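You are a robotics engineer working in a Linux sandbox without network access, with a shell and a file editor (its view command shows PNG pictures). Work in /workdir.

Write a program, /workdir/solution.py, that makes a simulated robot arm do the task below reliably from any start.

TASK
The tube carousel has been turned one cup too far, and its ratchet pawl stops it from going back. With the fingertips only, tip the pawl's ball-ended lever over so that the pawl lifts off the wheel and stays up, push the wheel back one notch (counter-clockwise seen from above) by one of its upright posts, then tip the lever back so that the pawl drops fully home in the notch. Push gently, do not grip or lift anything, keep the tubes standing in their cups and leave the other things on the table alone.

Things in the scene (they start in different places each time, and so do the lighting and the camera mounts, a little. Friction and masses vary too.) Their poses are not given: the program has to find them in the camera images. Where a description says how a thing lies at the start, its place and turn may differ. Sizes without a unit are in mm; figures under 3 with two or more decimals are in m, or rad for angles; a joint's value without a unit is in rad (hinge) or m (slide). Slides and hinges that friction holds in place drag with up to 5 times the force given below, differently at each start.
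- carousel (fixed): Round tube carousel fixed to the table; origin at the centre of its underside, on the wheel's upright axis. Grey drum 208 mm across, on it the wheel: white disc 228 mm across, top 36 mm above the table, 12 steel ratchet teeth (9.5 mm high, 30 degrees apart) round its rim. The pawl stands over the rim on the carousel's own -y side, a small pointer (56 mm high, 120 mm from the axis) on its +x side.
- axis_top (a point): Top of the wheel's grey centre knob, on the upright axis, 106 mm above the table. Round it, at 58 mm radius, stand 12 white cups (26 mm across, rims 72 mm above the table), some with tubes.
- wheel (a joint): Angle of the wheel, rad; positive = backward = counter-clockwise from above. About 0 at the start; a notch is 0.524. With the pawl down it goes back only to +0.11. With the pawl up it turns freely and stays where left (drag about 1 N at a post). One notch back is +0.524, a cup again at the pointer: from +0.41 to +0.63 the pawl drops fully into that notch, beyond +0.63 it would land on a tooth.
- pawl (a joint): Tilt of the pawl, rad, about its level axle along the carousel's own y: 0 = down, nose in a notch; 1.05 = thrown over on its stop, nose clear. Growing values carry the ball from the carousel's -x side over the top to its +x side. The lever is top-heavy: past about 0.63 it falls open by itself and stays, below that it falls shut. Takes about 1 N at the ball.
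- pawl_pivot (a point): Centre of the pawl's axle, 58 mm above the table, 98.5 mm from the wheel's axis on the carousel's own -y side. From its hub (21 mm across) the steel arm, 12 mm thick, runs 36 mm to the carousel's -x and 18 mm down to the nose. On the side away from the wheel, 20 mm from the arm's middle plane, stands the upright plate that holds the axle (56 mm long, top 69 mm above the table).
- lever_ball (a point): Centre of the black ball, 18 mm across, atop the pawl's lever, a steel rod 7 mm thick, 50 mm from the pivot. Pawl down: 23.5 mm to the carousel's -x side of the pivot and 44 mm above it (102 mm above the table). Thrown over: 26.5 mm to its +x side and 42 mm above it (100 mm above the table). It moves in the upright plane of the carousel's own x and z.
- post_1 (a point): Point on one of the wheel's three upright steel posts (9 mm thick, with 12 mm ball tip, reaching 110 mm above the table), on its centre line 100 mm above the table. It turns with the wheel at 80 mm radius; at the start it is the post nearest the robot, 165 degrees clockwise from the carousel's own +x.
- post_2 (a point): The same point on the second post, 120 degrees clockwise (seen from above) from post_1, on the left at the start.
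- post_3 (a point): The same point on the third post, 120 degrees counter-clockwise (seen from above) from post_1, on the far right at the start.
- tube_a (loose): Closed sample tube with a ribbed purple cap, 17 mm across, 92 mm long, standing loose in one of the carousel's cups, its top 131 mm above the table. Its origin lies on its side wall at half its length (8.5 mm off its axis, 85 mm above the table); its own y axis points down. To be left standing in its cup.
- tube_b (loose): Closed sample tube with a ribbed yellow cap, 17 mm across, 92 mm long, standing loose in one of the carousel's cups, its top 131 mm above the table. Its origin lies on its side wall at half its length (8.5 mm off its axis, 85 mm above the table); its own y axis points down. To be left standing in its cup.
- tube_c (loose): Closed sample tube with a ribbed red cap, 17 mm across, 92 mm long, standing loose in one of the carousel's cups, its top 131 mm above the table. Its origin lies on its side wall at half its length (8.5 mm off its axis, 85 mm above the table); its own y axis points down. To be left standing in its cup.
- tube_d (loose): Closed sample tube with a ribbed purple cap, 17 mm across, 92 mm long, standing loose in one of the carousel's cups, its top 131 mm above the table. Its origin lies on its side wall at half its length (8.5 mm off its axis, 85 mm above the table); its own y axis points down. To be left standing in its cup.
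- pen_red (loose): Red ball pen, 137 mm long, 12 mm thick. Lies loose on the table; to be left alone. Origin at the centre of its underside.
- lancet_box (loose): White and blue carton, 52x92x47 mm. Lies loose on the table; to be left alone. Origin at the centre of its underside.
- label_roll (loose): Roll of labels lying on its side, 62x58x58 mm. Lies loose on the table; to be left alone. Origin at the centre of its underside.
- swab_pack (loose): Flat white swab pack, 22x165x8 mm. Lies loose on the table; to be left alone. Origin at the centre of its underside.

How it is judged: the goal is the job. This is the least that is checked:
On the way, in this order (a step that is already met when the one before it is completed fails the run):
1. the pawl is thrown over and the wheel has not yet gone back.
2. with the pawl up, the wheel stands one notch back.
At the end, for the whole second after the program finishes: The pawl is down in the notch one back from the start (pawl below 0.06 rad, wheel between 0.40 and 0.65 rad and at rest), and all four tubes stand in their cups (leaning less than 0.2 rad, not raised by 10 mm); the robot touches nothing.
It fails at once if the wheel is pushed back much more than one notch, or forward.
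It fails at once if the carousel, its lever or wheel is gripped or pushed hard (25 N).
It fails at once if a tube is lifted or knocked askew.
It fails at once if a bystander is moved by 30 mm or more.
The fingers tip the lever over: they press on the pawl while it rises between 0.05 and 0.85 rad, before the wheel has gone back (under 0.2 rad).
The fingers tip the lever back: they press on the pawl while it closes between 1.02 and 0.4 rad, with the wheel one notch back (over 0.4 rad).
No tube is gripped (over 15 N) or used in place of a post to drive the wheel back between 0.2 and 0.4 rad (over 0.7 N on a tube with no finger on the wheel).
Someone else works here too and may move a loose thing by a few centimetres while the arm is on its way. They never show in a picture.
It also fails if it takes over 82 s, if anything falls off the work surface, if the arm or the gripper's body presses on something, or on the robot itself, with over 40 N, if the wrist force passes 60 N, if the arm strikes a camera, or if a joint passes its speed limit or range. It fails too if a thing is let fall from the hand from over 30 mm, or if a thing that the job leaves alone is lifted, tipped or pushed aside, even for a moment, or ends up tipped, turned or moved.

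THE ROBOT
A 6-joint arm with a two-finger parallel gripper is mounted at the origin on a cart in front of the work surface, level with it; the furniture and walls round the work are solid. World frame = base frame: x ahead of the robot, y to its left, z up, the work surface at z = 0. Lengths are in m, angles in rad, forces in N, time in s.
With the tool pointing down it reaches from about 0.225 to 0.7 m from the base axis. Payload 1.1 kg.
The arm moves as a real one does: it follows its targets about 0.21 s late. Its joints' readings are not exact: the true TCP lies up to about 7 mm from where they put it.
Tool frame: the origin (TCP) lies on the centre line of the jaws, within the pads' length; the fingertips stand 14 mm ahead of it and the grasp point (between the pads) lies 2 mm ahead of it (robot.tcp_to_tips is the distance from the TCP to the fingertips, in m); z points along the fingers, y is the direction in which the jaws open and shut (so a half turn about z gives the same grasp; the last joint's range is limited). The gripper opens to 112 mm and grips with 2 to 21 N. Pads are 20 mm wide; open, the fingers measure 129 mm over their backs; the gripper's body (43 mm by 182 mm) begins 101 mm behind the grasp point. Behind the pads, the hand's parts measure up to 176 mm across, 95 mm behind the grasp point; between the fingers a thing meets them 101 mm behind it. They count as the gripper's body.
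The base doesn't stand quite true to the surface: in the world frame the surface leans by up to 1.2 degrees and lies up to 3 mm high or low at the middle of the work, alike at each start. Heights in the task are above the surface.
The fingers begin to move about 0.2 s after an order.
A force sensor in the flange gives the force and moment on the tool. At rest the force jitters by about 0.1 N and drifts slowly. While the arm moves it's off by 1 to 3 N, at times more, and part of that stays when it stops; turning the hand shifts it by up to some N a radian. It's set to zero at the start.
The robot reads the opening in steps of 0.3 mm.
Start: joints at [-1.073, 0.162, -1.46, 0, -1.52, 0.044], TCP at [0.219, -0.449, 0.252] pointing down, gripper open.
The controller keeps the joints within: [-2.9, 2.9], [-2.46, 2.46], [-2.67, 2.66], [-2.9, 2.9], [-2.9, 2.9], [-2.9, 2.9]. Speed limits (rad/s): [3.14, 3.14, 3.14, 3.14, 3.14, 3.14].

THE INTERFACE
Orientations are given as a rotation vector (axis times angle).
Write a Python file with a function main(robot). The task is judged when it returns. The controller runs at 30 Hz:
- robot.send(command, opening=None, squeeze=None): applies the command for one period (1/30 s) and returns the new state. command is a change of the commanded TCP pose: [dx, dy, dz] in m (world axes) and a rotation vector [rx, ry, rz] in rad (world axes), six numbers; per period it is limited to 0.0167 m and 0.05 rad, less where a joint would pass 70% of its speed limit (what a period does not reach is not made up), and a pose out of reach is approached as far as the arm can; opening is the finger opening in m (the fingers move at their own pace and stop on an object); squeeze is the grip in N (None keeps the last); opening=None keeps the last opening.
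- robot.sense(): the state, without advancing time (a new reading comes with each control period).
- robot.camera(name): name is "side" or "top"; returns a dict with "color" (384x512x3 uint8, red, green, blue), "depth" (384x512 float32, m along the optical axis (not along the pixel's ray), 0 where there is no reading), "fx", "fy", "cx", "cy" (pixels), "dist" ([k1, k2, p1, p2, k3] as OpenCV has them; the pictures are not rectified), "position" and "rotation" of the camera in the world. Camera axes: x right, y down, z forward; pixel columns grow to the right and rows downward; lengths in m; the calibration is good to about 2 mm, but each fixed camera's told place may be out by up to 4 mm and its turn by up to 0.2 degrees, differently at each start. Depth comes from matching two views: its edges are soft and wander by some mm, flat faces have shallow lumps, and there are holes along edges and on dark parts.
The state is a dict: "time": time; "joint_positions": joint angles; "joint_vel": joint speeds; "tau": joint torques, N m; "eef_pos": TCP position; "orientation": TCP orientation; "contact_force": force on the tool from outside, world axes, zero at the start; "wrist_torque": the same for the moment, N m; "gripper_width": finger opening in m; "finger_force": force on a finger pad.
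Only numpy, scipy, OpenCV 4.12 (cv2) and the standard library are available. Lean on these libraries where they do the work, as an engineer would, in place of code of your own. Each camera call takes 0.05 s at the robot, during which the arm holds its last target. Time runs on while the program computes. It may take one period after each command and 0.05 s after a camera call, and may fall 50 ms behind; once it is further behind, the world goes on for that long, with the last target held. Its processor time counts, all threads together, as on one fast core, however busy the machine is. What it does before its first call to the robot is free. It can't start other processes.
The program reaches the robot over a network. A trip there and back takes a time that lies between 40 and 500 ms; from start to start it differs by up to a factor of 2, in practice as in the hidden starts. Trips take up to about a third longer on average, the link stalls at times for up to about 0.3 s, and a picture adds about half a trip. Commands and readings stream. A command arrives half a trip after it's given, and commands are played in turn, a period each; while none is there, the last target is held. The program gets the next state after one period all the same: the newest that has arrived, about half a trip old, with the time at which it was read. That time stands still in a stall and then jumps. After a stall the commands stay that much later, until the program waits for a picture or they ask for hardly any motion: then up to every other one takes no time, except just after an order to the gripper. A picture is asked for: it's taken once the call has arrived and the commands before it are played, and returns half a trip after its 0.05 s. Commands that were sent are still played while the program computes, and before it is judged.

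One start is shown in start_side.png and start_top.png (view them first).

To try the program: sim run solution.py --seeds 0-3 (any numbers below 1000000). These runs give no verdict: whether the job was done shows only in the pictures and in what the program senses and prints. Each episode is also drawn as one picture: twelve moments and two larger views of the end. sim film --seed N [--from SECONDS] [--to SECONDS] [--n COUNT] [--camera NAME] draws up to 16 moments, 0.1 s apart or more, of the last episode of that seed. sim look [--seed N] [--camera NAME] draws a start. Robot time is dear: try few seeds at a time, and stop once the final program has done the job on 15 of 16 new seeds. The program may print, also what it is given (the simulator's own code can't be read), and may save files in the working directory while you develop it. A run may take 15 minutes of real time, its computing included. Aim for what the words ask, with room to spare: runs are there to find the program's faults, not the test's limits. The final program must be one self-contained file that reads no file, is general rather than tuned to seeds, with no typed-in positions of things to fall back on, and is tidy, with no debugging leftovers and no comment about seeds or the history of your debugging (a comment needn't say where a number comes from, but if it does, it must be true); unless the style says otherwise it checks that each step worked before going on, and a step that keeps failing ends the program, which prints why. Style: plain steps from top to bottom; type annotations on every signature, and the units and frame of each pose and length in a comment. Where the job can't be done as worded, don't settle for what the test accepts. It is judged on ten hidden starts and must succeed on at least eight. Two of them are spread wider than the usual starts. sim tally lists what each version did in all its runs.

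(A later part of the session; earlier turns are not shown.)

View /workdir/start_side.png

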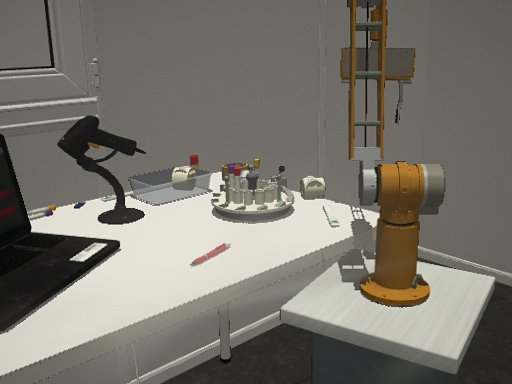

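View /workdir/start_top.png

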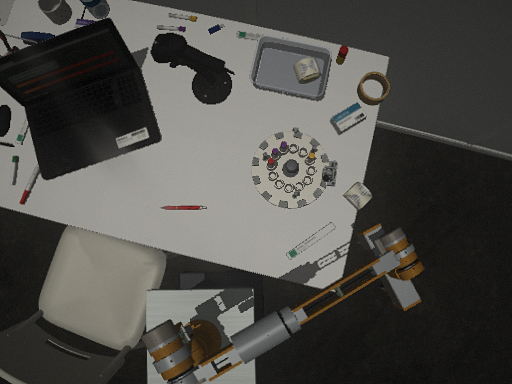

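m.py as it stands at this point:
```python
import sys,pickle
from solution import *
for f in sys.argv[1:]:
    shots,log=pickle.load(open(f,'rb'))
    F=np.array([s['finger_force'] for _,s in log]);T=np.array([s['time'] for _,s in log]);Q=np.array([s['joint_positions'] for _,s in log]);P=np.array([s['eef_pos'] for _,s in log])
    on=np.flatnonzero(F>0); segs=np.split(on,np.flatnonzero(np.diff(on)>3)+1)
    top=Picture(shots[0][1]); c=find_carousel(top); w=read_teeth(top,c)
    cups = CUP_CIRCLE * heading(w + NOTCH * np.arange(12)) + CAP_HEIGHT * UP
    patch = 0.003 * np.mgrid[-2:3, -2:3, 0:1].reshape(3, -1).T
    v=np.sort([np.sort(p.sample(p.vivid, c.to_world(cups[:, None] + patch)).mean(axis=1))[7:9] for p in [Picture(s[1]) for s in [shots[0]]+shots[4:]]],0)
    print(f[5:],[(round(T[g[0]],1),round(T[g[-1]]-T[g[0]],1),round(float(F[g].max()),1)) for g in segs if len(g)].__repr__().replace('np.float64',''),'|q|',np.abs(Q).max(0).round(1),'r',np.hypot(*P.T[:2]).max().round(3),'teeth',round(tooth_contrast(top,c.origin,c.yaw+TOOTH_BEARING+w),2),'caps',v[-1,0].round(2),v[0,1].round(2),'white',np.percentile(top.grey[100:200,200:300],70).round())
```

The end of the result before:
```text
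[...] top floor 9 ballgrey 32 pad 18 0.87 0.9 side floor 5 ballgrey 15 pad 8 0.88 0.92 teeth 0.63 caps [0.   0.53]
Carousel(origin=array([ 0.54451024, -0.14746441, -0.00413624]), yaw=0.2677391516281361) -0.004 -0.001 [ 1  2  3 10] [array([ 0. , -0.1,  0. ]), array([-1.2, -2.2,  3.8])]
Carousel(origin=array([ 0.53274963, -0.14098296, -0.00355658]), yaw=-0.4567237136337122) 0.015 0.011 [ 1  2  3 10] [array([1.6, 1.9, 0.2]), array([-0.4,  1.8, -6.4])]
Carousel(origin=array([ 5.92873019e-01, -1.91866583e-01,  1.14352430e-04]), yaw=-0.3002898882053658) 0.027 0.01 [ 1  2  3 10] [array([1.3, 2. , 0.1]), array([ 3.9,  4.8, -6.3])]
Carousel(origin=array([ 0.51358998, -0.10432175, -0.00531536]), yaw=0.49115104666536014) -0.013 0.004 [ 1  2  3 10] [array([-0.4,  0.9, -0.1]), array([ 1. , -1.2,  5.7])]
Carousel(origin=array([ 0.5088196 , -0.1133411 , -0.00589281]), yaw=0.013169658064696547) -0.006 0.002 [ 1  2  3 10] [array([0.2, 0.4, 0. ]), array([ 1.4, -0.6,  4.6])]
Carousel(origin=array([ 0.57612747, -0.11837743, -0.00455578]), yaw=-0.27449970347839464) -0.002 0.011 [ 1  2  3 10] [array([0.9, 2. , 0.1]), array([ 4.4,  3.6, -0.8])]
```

```bash
cd /workdir; cat > forced.py <<'E'

UPRIGHT_REACH=0.61
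_push=push; _n=[0]
def push(arm,carousel,centres,radius,towards):
    _n[0]+=1
    if _n[0]==2: centres=centres[:19]
    _push(arm,carousel,centres,radius,towards)
E
cat solution.py forced.py hook.py > devf.py; sim run devf.py --seeds 106,132; python3 m.py data/run_*_{23,24}.pkl
```

```text
seed 106: ran (55.41 s, 0.14 s of it while the program computed)
  peaks (forces smoothed over 0.04 s; joint_speed as a share of its limit): {'wrist_N': 4.41, 'joint_speed': 0.39}
  printed:
    carousel at [ 0.588 -0.153 -0.008] m, turned 0.28 rad; wheel at 0.000 rad; tubes in cups [ 1  2  3 10]
    hand error [-0.8 -1.   1.7] mm
    touched -2.6 mm from where expected
    pawl at 1.031 rad
    touched -2.8 mm from where expected
    wheel at 0.413 rad
    touched -0.2 mm from where expected
    wheel at 0.517 rad
    touched -2.2 mm from where expected
    pawl at 0.000 rad
    done: pawl home, wheel at 0.516 rad, all tubes standing
    data/run_266108_23.pkl
seed 132: ran (53.44 s, 0.14 s of it while the program computed)
  peaks (forces smoothed over 0.04 s; joint_speed as a share of its limit): {'wrist_N': 6.13, 'joint_speed': 0.36}
  printed:
    carousel at [ 0.564 -0.092 -0.002] m, turned -0.00 rad; wheel at 0.005 rad; tubes in cups [ 1  2  3 10]
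    hand error [ 2.9 -3.3  8.1] mm
    touched -3.7 mm from where expected
    pawl at 1.052 rad
    touched -1.1 mm from where expected
    wheel at 0.424 rad
    touched +0.2 mm from where expected
    wheel at 0.527 rad
    touched +0.2 mm from where expected
    pawl at 0.002 rad
    done: pawl home, wheel at 0.527 rad, all tubes standing
    data/run_296526_24.pkl
seed 106 drawn, picture: /workdir/pics/film_25_106.png
seed 132 drawn, picture: /workdir/pics/film_25_132.png
2 run
run_266108_23.pkl [((10.4), (1.9), 0.7), ((23.4), (2.5), 1.1), ((36.5), (1.3), 0.8), ((48.4), (1.3), 1.5)] |q| [1.1 0.5 1.9 0.1 1.5 1.4] r 0.711 teeth 0.58 caps 0.0 0.35 white 174.0
run_296526_24.pkl [((10.2), (1.9), 1.3), ((22.5), (2.4), 2.1), ((34.8), (1.4), 2.2), ((46.4), (1.3), 0.9)] |q| [1.1 0.5 2.1 0.1 1.5 1.3] r 0.649 teeth 0.56 caps 0.0 0.28 white 181.0
```

```bash
cd /workdir; sed -n '1,60p;285,480p' solution.py; awk 'length>120' solution.py
```

```bash
cd /workdir; sim run solution.py --seeds 2000-2007 | grep -v -e printed -e drawn
```

```text
"""Turn the tube carousel back one notch: lift its pawl, push the wheel by a post, drop the pawl.

All three pushes are made with the back of the shut fingers. The cameras aim each push, the first
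touch fixes where it ends, and a picture from above checks what it did.

Units are m, rad, s and N throughout. Frames:
  world     the robot's base frame: x ahead, y left, z up.
  carousel  origin on the table under the wheel's axis, z up, the pawl on its -y side.
  tool      origin at the TCP, z along the fingers, y along the jaws' travel.
"""
from dataclasses import dataclass
from typing import Any, Callable

import cv2
import numpy as np
from scipy.ndimage import map_coordinates
from scipy.optimize import least_squares, minimize
from scipy.spatial.transform import Rotation, Slerp

Array = np.ndarray
UP = np.array([0.0, 0.0, 1.0])

# The carousel (m and rad, carousel frame).
NOTCH = np.pi / 6
TOOTH_RADIUS, TOOTH_HEIGHT = 0.104, 0.041     # middle of a tooth's sloping top
TOOTH_SIZE = np.array([0.018, 0.024])         # across and along the rim
TOOTH_BEARING = np.radians(-6.4)              # of a tooth's middle, wheel at 0
PIVOT = np.array([0.0, -0.0985, 0.058])
LEVER_LENGTH, LEVER_LEAN = 0.050, -0.490      # lean from upright towards +x, pawl down
BALL_RADIUS = 0.009
POST_CIRCLE, POST_BEARING = 0.080, np.radians(-165)   # post_1, wheel at 0
POST_TIP_RADIUS, POST_TIP_HEIGHT = 0.006, 0.104
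CUP_CIRCLE, CAP_HEIGHT, TUBE_COUNT = 0.058, 0.128, 4

# The shut hand (m, tool frame).
FINGER_BACK = 0.0085                          # |y| of a finger's back
PAD_EDGE, PAD_THICKNESS = 0.010, 0.0028       # |x| of the pads' edges; each pad's size in y
PAD_START, PAD_END = -0.024, 0.014            # z
HAND_LENGTH = 0.30                            # from the wrist to the TCP

# Motion.
RATE = 30                                     # Hz
TRAVEL_SPEED, LIFT_SPEED = 0.25, 0.07         # mean, m/s
FEEL_SPEED, PUSH_SPEED = 0.013, 0.018         # mean, m/s
TURN_SPEED = 0.85                             # mean, rad/s
HOVER_HEIGHT = 0.175                          # m, TCP above the table: the fingertips clear the tubes
STAND_OFF = 0.018                             # m between finger and thing on the way down
BACK_OFF = 0.006                              # m, the same on the way up
UPRIGHT_REACH = 0.71                          # m from the base axis; further out the hand leans
TOUCH_FORCE = 0.05                            # N on a finger
FORCE_LIMIT = 12.0                            # N of change at the wrist that breaks off a push
SHOW_POINT = np.array([-0.09, -0.08, HOVER_HEIGHT])   # m, carousel frame: where the cameras see the pads
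SHOW_LEAN = 0.6                               # rad: brings the pads out from under the hand's body

# Where the pushes end and what counts as done (rad).
PAWL_THROW_TO, PAWL_RETURN_TO = 0.85, 0.35    # well past the balance point, well short of the stops
PAWL_UP, PAWL_HOME = 0.8, 0.06
WHEEL_SHORT, WHEEL_OVER = NOTCH - 0.06, NOTCH + 0.10
ATTEMPTS = 3

    scores = np.array([tooth_contrast(top, carousel.origin, carousel.yaw + TOOTH_BEARING + a) for a in angles])
    if scores.max() < 0.2:
        raise StepFailed(f"lost sight of the ratchet teeth (contrast {scores.max():.2f})")
    return bearing(peak(heading(12 * angles), scores)) / 12


def read_caps(top: Picture, carousel: Carousel, wheel: float) -> Array:
    """For each of the 12 cups, with the wheel at `wheel` (rad): is a tube's coloured cap upright above it?"""
    cups = CUP_CIRCLE * heading(wheel + NOTCH * np.arange(12)) + CAP_HEIGHT * UP
    patch = 0.003 * np.mgrid[-2:3, -2:3, 0:1].reshape(3, -1).T
    caps = top.sample(top.vivid, carousel.to_world(cups[:, None] + patch)).mean(axis=1) > 0.2
    if caps.sum() != TUBE_COUNT:
        raise StepFailed(f"{caps.sum()} tubes seen standing in the cups, not {TUBE_COUNT}")
    return caps


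def read_wheel(top: Picture, carousel: Carousel, filled_cups: Array) -> float:
    """The wheel's angle (rad): the teeth give it within a notch, the pattern of tubes tells which notch."""
    within = read_teeth(top, carousel)
    caps = read_caps(top, carousel, within)
    notches = max([1, 0, 2, -1], key=lambda n: (np.roll(filled_cups, n) & caps).sum())
    return within + notches * NOTCH


# ---------------------------------------------------------------- moving

class Arm:
    """Smooth TCP moves with the fingers shut; keeps count of the commanded pose."""

    def __init__(self, robot: Any) -> None:
        self.robot = robot
        self.state = robot.sense()
        self.position = np.array(self.state["eef_pos"])                       # m, world
        self.orientation = Rotation.from_rotvec(self.state["orientation"])    # tool to world
        self.park_pose = self.position, self.orientation                      # out of the cameras' way
        self.error = np.zeros(3)   # m, world: the TCP's place relative to the carousel as found, less its reading

    def step(self, position: Array, orientation: Rotation) -> None:
        """Command a TCP pose (m, world) for one period."""
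        turn = (orientation * self.orientation.inv()).as_rotvec()
        self.state = self.robot.send(np.concatenate([position - self.position, turn]), opening=0.0, squeeze=5.0)
        self.position, self.orientation = position, orientation

    def move(self, path: Array, speed: float, orientation: Rotation | None = None,
             dwell: float = 0.0, until: Callable[[], bool] | None = None) -> None:
        """Move the TCP through the point or points `path` (m, world) at a mean `speed` (m/s), then `dwell` (s).

        Ends early as soon as `until` holds.
        """
        points = np.vstack([self.position, path])
        lengths = np.append(0, np.cumsum(np.linalg.norm(np.diff(points, axis=0), axis=1)))
        ends = Rotation.concatenate([self.orientation, self.orientation if orientation is None else orientation])
        duration = max(lengths[-1] / speed, (ends[1] * ends[0].inv()).magnitude() / TURN_SPEED, 0.3)
        clock = np.minimum(np.arange(1, (duration + dwell) * RATE + 2) / (duration * RATE), 1)
        progress = clock ** 2 * (3 - 2 * clock)
        positions = np.column_stack([np.interp(progress * lengths[-1], lengths, axis) for axis in points.T])
        for position, turned in zip(positions, Slerp([0, 1], ends)(np.minimum(progress, 1))):
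            if until is not None and until():
                return
            self.step(position, turned)

    def travel(self, position: Array, orientation: Rotation) -> None:
        """Go to a free TCP pose (m, world), wait until the arm rests there and count on from its readings."""
        self.move(position, TRAVEL_SPEED, orientation, dwell=0.3)
        still = 0
        for _ in range(3 * RATE):
            self.step(self.position, self.orientation)
            read = Rotation.from_rotvec(self.state["orientation"])
            arrived = (np.linalg.norm(self.state["eef_pos"] - position) < 0.012
                       and (read * orientation.inv()).magnitude() < 0.04)
            still = still + 1 if arrived and np.abs(self.state["joint_vel"]).max() < 0.02 else 0
            if still == 6:
                self.position, self.orientation = np.array(self.state["eef_pos"]), read
                return
        raise StepFailed(f"the arm did not come to rest at {np.round(position, 3)}")

    def park_and_look(self) -> Picture:
        """Return to the start pose and take a picture from above."""
        self.move(self.park_pose[0], TRAVEL_SPEED, self.park_pose[1])
        return Picture(self.robot.camera("top"))


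def measure_hand_error(arm: Arm, carousel: Carousel, top: Picture, side: Picture) -> Array:
    """Where the TCP is less where its readings put it (m, world), relative to the carousel as found.

    Each camera sees both the ball (in `top` and `side`) and the pads, so its own error drops out.
    """
    ball, point = carousel.to_world(ball_centre(0.0)), carousel.to_world(SHOW_POINT)
    views = [("top", top, hand_orientation(bearing(point), point, SHOW_LEAN)),
             ("side", side, hand_orientation(bearing(side.position - point), point, 0.0))]
    axes, shifts = [], []
    for name, first, orientation in views:
        arm.travel(point, orientation)
        picture = Picture(arm.robot.camera(name))
        ball_shift = sighting(first, ball, lambda at: ball_contrast(first, at), f"ball ({name} camera)")
        pad_shift = sighting(picture, arm.position, lambda at: pad_contrast(picture, at, arm.orientation),
                             f"finger pads ({name} camera)")
        axes.append(picture.across(arm.position))
        shifts.append(axes[-1] @ (pad_shift - ball_shift))
    axes, shifts = np.vstack(axes), np.concatenate(shifts)
    error = np.linalg.lstsq(axes, shifts)[0]
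    misfit = np.linalg.norm(axes @ error - shifts)
    if misfit > 0.006:
        raise StepFailed(f"the cameras disagree about the fingertips by {1000 * misfit:.0f} mm")
    return error


def push(arm: Arm, carousel: Carousel, centres: Array, radius: float, towards: float) -> None:
    """Push a ball of `radius` (m) through `centres` (n, 3; m, carousel frame) with a finger's back.

    The finger faces the bearing `towards` (rad, carousel frame), and comes and goes from above.
    Where it first touches corrects the rest of the push, and `arm.error` for later ones.
    """
    forward = heading(carousel.yaw + towards)
    path = carousel.to_world(centres) - (radius + FINGER_BACK) * forward + 0.002 * UP - arm.error   # TCP: m, world
    start = path[0] - STAND_OFF * forward
    hover_z = carousel.origin[2] + HOVER_HEIGHT - arm.error[2]
    reach = np.linalg.norm(np.vstack([start, path])[:, :2], axis=1).max()
    lean = max(reach - UPRIGHT_REACH, 0) / HAND_LENGTH
    orientation = hand_orientation(bearing(forward) + np.pi / 2, start, lean)

    arm.travel(np.append(start[:2], hover_z), orientation)
    free_force = np.array(arm.state["contact_force"])

    def jammed() -> bool:
        """Does the hand meet more resistance than a push should?"""
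        return np.linalg.norm(arm.state["contact_force"] - free_force) > FORCE_LIMIT

    def touching() -> bool:
        """Does the hand meet anything?"""
        return arm.state["finger_force"] > TOUCH_FORCE or jammed()

    arm.move(start + 0.025 * UP, LIFT_SPEED, orientation, until=touching)
    arm.move(start, 1.5 * PUSH_SPEED, dwell=0.6, until=touching)
    if touching():
        print("push broken off: the finger met something on its way down")
        arm.move(arm.state["eef_pos"], TRAVEL_SPEED)
    else:
        arm.move(path[:len(path) // 3], FEEL_SPEED, dwell=1.2, until=touching)
        if not touching():
            print("push broken off: the finger felt nothing")
        elif not jammed():
            late = (arm.state["eef_pos"] - path[0]) @ forward   # m past the expected touch
            print(f"touched {1000 * late:+.1f} mm from where expected")
            arm.error -= late * forward
            path += late * forward
            arm.move(path[(path - arm.position) @ forward > 0], PUSH_SPEED, dwell=0.5, until=jammed)
        if jammed():
            print("push broken off: too much resistance")
            arm.move(arm.state["eef_pos"], TRAVEL_SPEED)
    arm.move(arm.position - BACK_OFF * forward, PUSH_SPEED)
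    arm.move(np.append(arm.position[:2], hover_z), LIFT_SPEED)


# ---------------------------------------------------------------- the job

def throw_pawl(arm: Arm, carousel: Carousel) -> Picture:
    """Tip the lever over until the pawl stays up; returns the picture that shows it."""
    pawl = 0.0
    for _ in range(ATTEMPTS):
        push(arm, carousel, ball_centre(np.linspace(pawl, PAWL_THROW_TO, 24)), BALL_RADIUS, 0.0)
        top = arm.park_and_look()
        pawl = read_pawl(top, carousel)
        print(f"pawl at {pawl:.3f} rad")
        if pawl > PAWL_UP:
            return top
    raise StepFailed("the pawl does not stay up")


def turn_wheel(arm: Arm, carousel: Carousel, filled_cups: Array, top: Picture) -> Picture:
    """Push post_1 round until the wheel stands one notch back; returns the picture that shows it."""
    wheel = read_wheel(top, carousel, filled_cups)
    for _ in range(ATTEMPTS):
        bearings = POST_BEARING + np.linspace(wheel, NOTCH, 24)
        tips = POST_CIRCLE * heading(bearings) + POST_TIP_HEIGHT * UP
        push(arm, carousel, tips, POST_TIP_RADIUS, bearings.mean() + np.pi / 2)
        top = arm.park_and_look()
        wheel = read_wheel(top, carousel, filled_cups)
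        print(f"wheel at {wheel:.3f} rad")
        if read_pawl(top, carousel) < PAWL_UP:
            raise StepFailed("the pawl fell while the wheel was being turned")
        if wheel > WHEEL_OVER:
            raise StepFailed("the wheel went past the notch")
        if wheel > WHEEL_SHORT:
            return top
    raise StepFailed("the wheel does not reach the notch")


def drop_pawl(arm: Arm, carousel: Carousel, top: Picture) -> Picture:
    """Tip the lever back until the pawl lies home in its notch; returns the picture that shows it."""
    pawl = read_pawl(top, carousel)
    for _ in range(ATTEMPTS):
        push(arm, carousel, ball_centre(np.linspace(pawl, PAWL_RETURN_TO, 24)), BALL_RADIUS, np.pi)
        top = arm.park_and_look()
        pawl = read_pawl(top, carousel)
        print(f"pawl at {pawl:.3f} rad")
```

```text
seed 2000: ran (42.38 s, 0.13 s of it while the program computed)
  peaks (forces smoothed over 0.04 s; joint_speed as a share of its limit): {'wrist_N': 3.01, 'joint_speed': 0.39}
    carousel at [ 0.504 -0.044  0.003] m, turned -0.03 rad; wheel at 0.008 rad; tubes in cups [ 1  2  3 10]
    hand error [ 1.5  2.5 11.5] mm
    touched -2.8 mm from where expected
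    pawl at 1.058 rad
    touched -1.4 mm from where expected
    wheel at 0.531 rad
    touched +0.0 mm from where expected
    pawl at 0.013 rad
    done: pawl home, wheel at 0.530 rad, all tubes standing
seed 2001: ran (44.45 s, 0.12 s of it while the program computed)
  peaks (forces smoothed over 0.04 s; joint_speed as a share of its limit): {'wrist_N': 5.14, 'joint_speed': 0.39}
    carousel at [ 0.562 -0.133 -0.001] m, turned 0.59 rad; wheel at -0.004 rad; tubes in cups [ 1  2  3 10]
    hand error [-0.9  8.6  8.8] mm
    touched -1.6 mm from where expected
    pawl at 1.018 rad
    touched -4.8 mm from where expected
    wheel at 0.520 rad
    touched -3.0 mm from where expected
    pawl at -0.004 rad
    done: pawl home, wheel at 0.521 rad, all tubes standing
seed 2002: ran (45.21 s, 0.13 s of it while the program computed)
  peaks (forces smoothed over 0.04 s; joint_speed as a share of its limit): {'wrist_N': 3.74, 'joint_speed': 0.42}
    carousel at [ 0.501 -0.117  0.002] m, turned -0.67 rad; wheel at 0.008 rad; tubes in cups [ 1  2  3 10]
    hand error [ 0.3  5.1 10.4] mm
    touched -3.9 mm from where expected
    pawl at 1.044 rad
    touched +0.2 mm from where expected
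    wheel at 0.529 rad
    touched +0.3 mm from where expected
    pawl at 0.008 rad
    done: pawl home, wheel at 0.527 rad, all tubes standing
seed 2003: ran (43.15 s, 0.12 s of it while the program computed)
  peaks (forces smoothed over 0.04 s; joint_speed as a share of its limit): {'wrist_N': 5.77, 'joint_speed': 0.32}
    carousel at [ 0.49  -0.082  0.002] m, turned 0.32 rad; wheel at -0.003 rad; tubes in cups [ 1  2  3 10]
    hand error [-3.6  0.2  9.3] mm
    touched -3.3 mm from where expected
    pawl at 1.028 rad
    touched -1.7 mm from where expected
    wheel at 0.522 rad
    touched -1.2 mm from where expected
    pawl at 0.010 rad
    done: pawl home, wheel at 0.523 rad, all tubes standing
seed 2004: ran (39.78 s, 0.09 s of it while the program computed)
  peaks (forces smoothed over 0.04 s; joint_speed as a share of its limit): {'wrist_N': 2.95, 'joint_speed': 0.55}
    carousel at [ 0.522 -0.243  0.005] m, turned -0.42 rad; wheel at 0.002 rad; tubes in cups [ 1  2  3 10]
    hand error [-1.1  1.  11.8] mm
    touched -4.7 mm from where expected
    pawl at 1.038 rad
    touched -0.2 mm from where expected
    wheel at 0.523 rad
    touched -0.6 mm from where expected
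    pawl at 0.002 rad
    done: pawl home, wheel at 0.522 rad, all tubes standing
seed 2005: ran (43.75 s, 0.1 s of it while the program computed)
  peaks (forces smoothed over 0.04 s; joint_speed as a share of its limit): {'wrist_N': 3.55, 'joint_speed': 0.34}
    carousel at [ 0.524 -0.094 -0.001] m, turned 0.34 rad; wheel at -0.014 rad; tubes in cups [ 1  2  3 10]
    hand error [2.  2.3 6.9] mm
    touched -2.7 mm from where expected
    pawl at 1.035 rad
    touched -0.8 mm from where expected
    wheel at 0.520 rad
    touched -0.5 mm from where expected
    pawl at 0.003 rad
    done: pawl home, wheel at 0.523 rad, all tubes standing
seed 2006: ran (41.35 s, 0.1 s of it while the program computed)
  peaks (forces smoothed over 0.04 s; joint_speed as a share of its limit): {'wrist_N': 6.35, 'joint_speed': 0.48}
    carousel at [ 0.508 -0.098 -0.003] m, turned -0.28 rad; wheel at 0.015 rad; tubes in cups [ 1  2  3 10]
    hand error [4.4 2.3 5. ] mm
    touched -4.0 mm from where expected
    pawl at 1.119 rad
    touched -2.4 mm from where expected
    wheel at 0.533 rad
    touched +1.9 mm from where expected
    pawl at 0.005 rad
    done: pawl home, wheel at 0.535 rad, all tubes standing
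seed 2007: ran (44.1 s, 0.12 s of it while the program computed)
  peaks (forces smoothed over 0.04 s; joint_speed as a share of its limit): {'wrist_N': 3.58, 'joint_speed': 0.3}
    carousel at [ 0.503 -0.032  0.005] m, turned 0.31 rad; wheel at -0.006 rad; tubes in cups [ 1  2  3 10]
    hand error [ 1.4  1.6 14.2] mm
    touched -1.8 mm from where expected
    pawl at 1.018 rad
    touched -1.4 mm from where expected
    wheel at 0.531 rad
    touched -1.6 mm from where expected
    pawl at 0.005 rad
    done: pawl home, wheel at 0.532 rad, all tubes standing
8 run
```

```bash
cd /workdir; sim run solution.py --seeds 2008-2015 | grep -v -e printed -e drawn; sim tally; python3 -c "
import cv2,glob,numpy as np
fs=sorted(glob.glob('pics/film_*_20[01]?.png'),key=lambda f:f[-8:]);print(len(fs))
T=[]
for f in fs:
    i=cv2.imread(f); T.append(np.hstack([i[740:970,190:470],cv2.resize(i[830:980,750:930],(276,230))]))
T+=[T[0]*0]*(18-len(T))
cv2.imwrite('a.png',np.vstack([np.hstack(T[k:k+3]) for k in range(0,18,3)]))"
```

View /workdir/a.png

```text
seed 2008: ran (47.49 s, 0.12 s of it while the program computed)
  peaks (forces smoothed over 0.04 s; joint_speed as a share of its limit): {'wrist_N': 5.16, 'joint_speed': 0.41}
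    carousel at [ 0.577 -0.094 -0.005] m, turned -0.33 rad; wheel at 0.009 rad; tubes in cups [ 1  2  3 10]
    hand error [-2.  -3.6  4.2] mm
    touched -3.5 mm from where expected
    pawl at 1.038 rad
    touched -0.8 mm from where expected
    wheel at 0.518 rad
    touched -0.7 mm from where expected
    pawl at 0.008 rad
    done: pawl home, wheel at 0.516 rad, all tubes standing
seed 2009: ran (41.84 s, 0.12 s of it while the program computed)
  peaks (forces smoothed over 0.04 s; joint_speed as a share of its limit): {'wrist_N': 5.61, 'joint_speed': 0.43}
    carousel at [ 0.53  -0.1    0.003] m, turned -0.17 rad; wheel at 0.005 rad; tubes in cups [ 1  2  3 10]
    hand error [-2.8  1.8  9.5] mm
    touched -3.0 mm from where expected
    pawl at 1.048 rad
    touched -0.5 mm from where expected
    wheel at 0.522 rad
    touched +0.0 mm from where expected
    pawl at 0.016 rad
    done: pawl home, wheel at 0.522 rad, all tubes standing
seed 2010: ran (42.44 s, 0.14 s of it while the program computed)
  peaks (forces smoothed over 0.04 s; joint_speed as a share of its limit): {'wrist_N': 4.23, 'joint_speed': 0.45}
    carousel at [ 0.555 -0.203 -0.004] m, turned -0.27 rad; wheel at 0.008 rad; tubes in cups [ 1  2  3 10]
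    hand error [-3.9  2.9  3.9] mm
    touched -3.4 mm from where expected
    pawl at 1.053 rad
    touched -0.7 mm from where expected
    wheel at 0.529 rad
    touched -0.2 mm from where expected
    pawl at 0.005 rad
    done: pawl home, wheel at 0.529 rad, all tubes standing
seed 2011: ran (40.18 s, 0.12 s of it while the program computed)
  peaks (forces smoothed over 0.04 s; joint_speed as a share of its limit): {'wrist_N': 6.22, 'joint_speed': 0.49}
    carousel at [ 0.488 -0.144 -0.003] m, turned -0.26 rad; wheel at -0.009 rad; tubes in cups [ 1  2  3 10]
    hand error [-0.8  2.9  5.2] mm
    touched -6.3 mm from where expected
    pawl at 1.030 rad
    touched -0.8 mm from where expected
    wheel at 0.525 rad
    touched -0.8 mm from where expected
    pawl at 0.003 rad
    done: pawl home, wheel at 0.525 rad, all tubes standing
seed 2012: ran (39.27 s, 0.1 s of it while the program computed)
  peaks (forces smoothed over 0.04 s; joint_speed as a share of its limit): {'wrist_N': 5.44, 'joint_speed': 0.56}
    carousel at [ 0.464 -0.247  0.003] m, turned -0.32 rad; wheel at 0.023 rad; tubes in cups [ 1  2  3 10]
    hand error [-3.9 -2.1  8.4] mm
    touched -3.7 mm from where expected
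    pawl at 1.066 rad
    touched -2.4 mm from where expected
    wheel at 0.514 rad
    touched -0.2 mm from where expected
    pawl at 0.012 rad
    done: pawl home, wheel at 0.517 rad, all tubes standing
seed 2013: ran (42.8 s, 0.12 s of it while the program computed)
  peaks (forces smoothed over 0.04 s; joint_speed as a share of its limit): {'wrist_N': 4.48, 'joint_speed': 0.35}
    carousel at [ 0.557 -0.117 -0.004] m, turned 0.11 rad; wheel at -0.005 rad; tubes in cups [ 1  2  3 10]
    hand error [ 1.9 -1.9  3.9] mm
    touched -3.7 mm from where expected
    pawl at 1.011 rad
    touched -1.3 mm from where expected
    wheel at 0.522 rad
    touched -1.9 mm from where expected
    pawl at 0.000 rad
    done: pawl home, wheel at 0.523 rad, all tubes standing
seed 2014: ran (42.22 s, 0.11 s of it while the program computed)
  peaks (forces smoothed over 0.04 s; joint_speed as a share of its limit): {'wrist_N': 6.15, 'joint_speed': 0.45}
    carousel at [ 0.532 -0.072 -0.005] m, turned -0.24 rad; wheel at 0.010 rad; tubes in cups [ 1  2  3 10]
    hand error [-0.8 -3.5  3.9] mm
    touched -4.4 mm from where expected
    pawl at 1.046 rad
    touched -1.6 mm from where expected
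    wheel at 0.523 rad
    touched -0.7 mm from where expected
    pawl at 0.005 rad
    done: pawl home, wheel at 0.523 rad, all tubes standing
seed 2015: ran (42.14 s, 0.12 s of it while the program computed)
  peaks (forces smoothed over 0.04 s; joint_speed as a share of its limit): {'wrist_N': 3.17, 'joint_speed': 0.5}
    carousel at [ 0.528 -0.111  0.   ] m, turned 0.71 rad; wheel at 0.006 rad; tubes in cups [ 1  2  3 10]
    hand error [ 2.3  3.9 10.9] mm
    touched -0.7 mm from where expected
    pawl at 1.010 rad
    touched -5.5 mm from where expected
    wheel at 0.519 rad
    touched -3.5 mm from where expected
    pawl at -0.006 rad
    done: pawl home, wheel at 0.519 rad, all tubes standing
8 run
version 1, cap.py: 6 runs, on seeds 0-5; peak wrist force 0 N, highest fall 0 mm, largest shift of a thing to be left alone 0 mm
version 2, exp1.py: 1 runs, on seeds 0; peak wrist force 1 N, highest fall 0 mm, largest shift of a thing to be left alone 0 mm
version 3, dev.py: 2 runs, on seeds 0-1; peak wrist force 6 N, highest fall 0 mm, largest shift of a thing to be left alone 0 mm
version 4, dev.py: 4 runs, on seeds 1-4; peak wrist force 4 N, highest fall 0 mm, largest shift of a thing to be left alone 0 mm
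version 5, devs.py: 10 runs, on seeds 102,106,110-111,117,121,123,129,132,135; peak wrist force 2 N, highest fall 0 mm, largest shift of a thing to be left alone 0 mm
version 6, devf.py: 2 runs, on seeds 106,132; peak wrist force 6 N, highest fall 0 mm, largest shift of a thing to be left alone 0 mm
version 7, solution.py as it stands: 16 runs, on seeds 2000-2015; peak wrist force 6 N, highest fall 0 mm, largest shift of a thing to be left alone 0 mm
16
```

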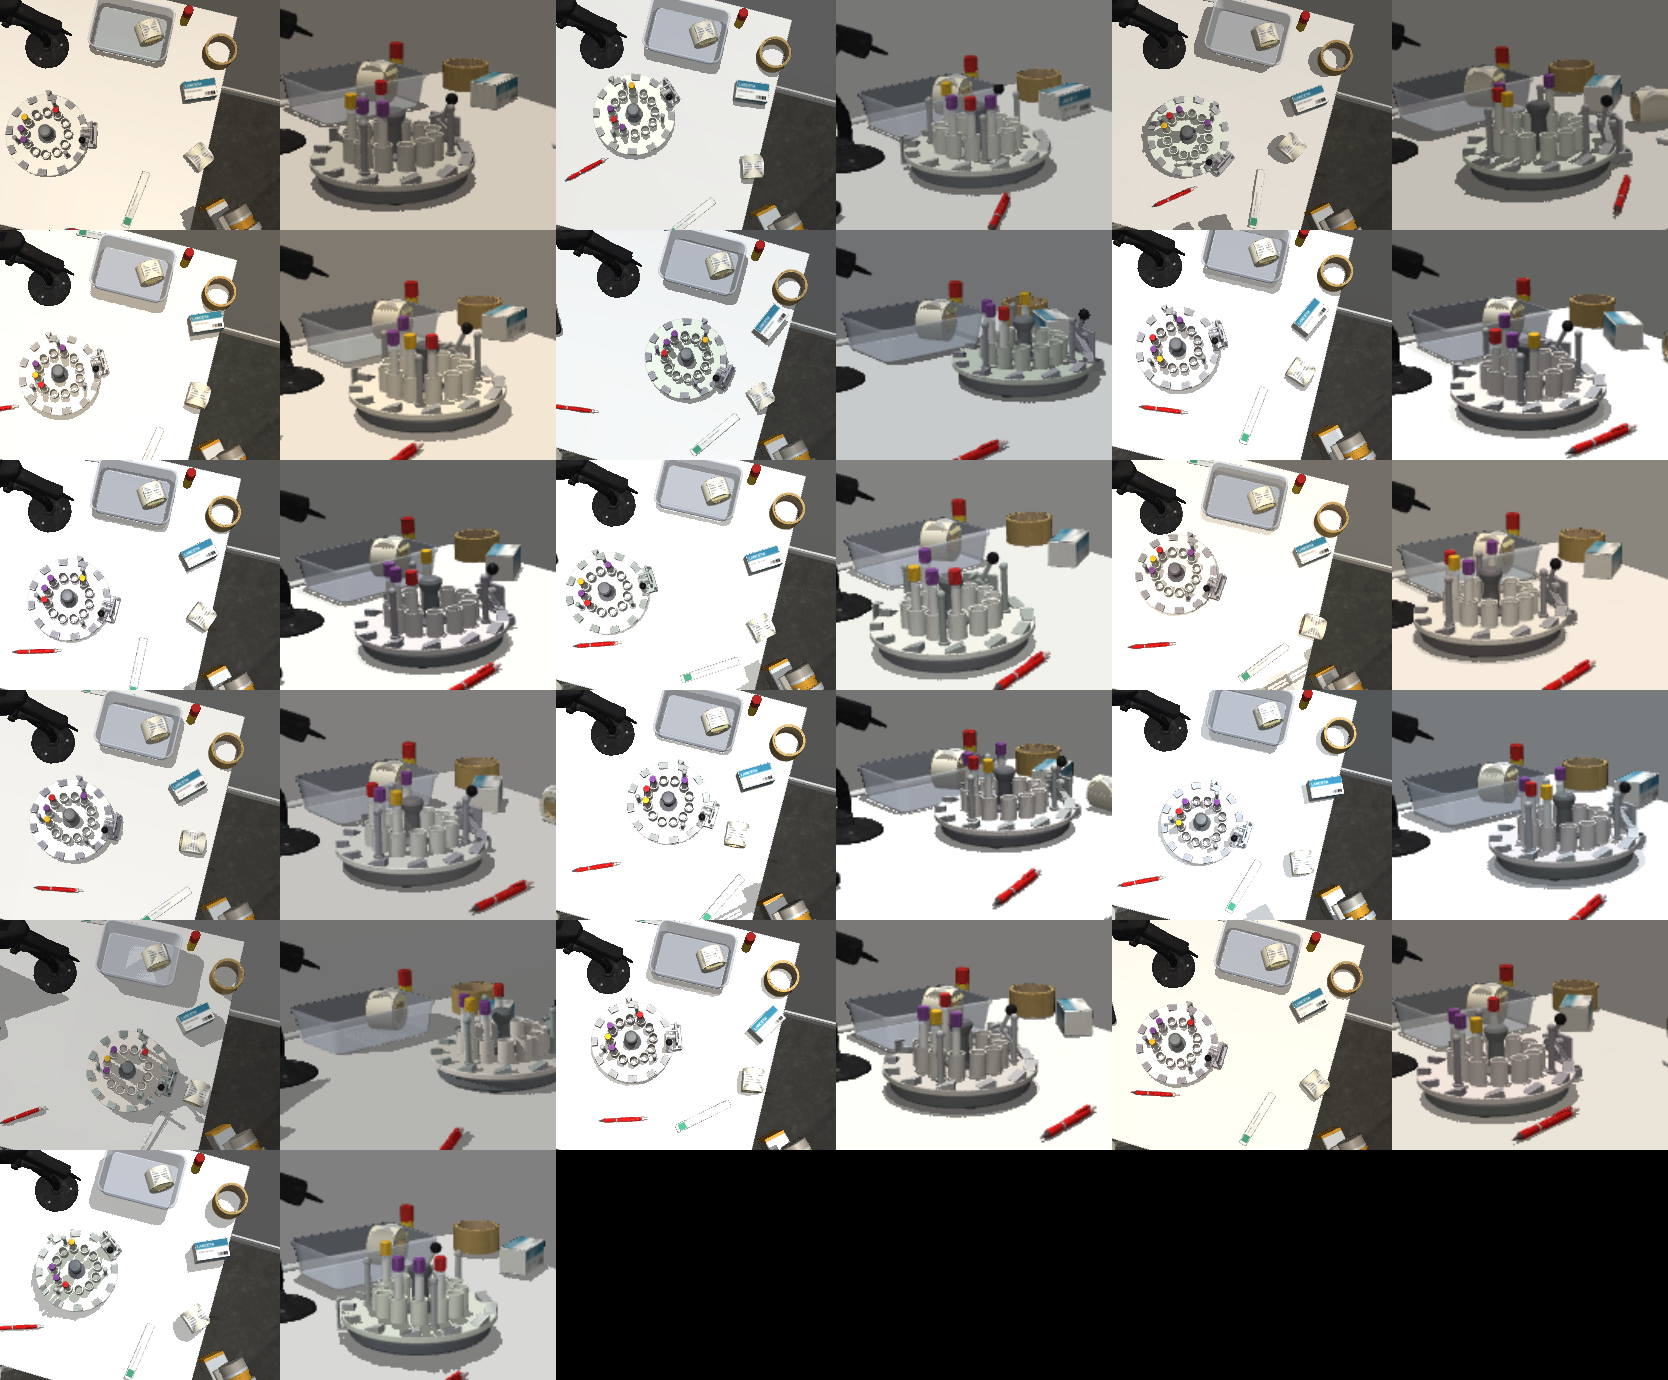

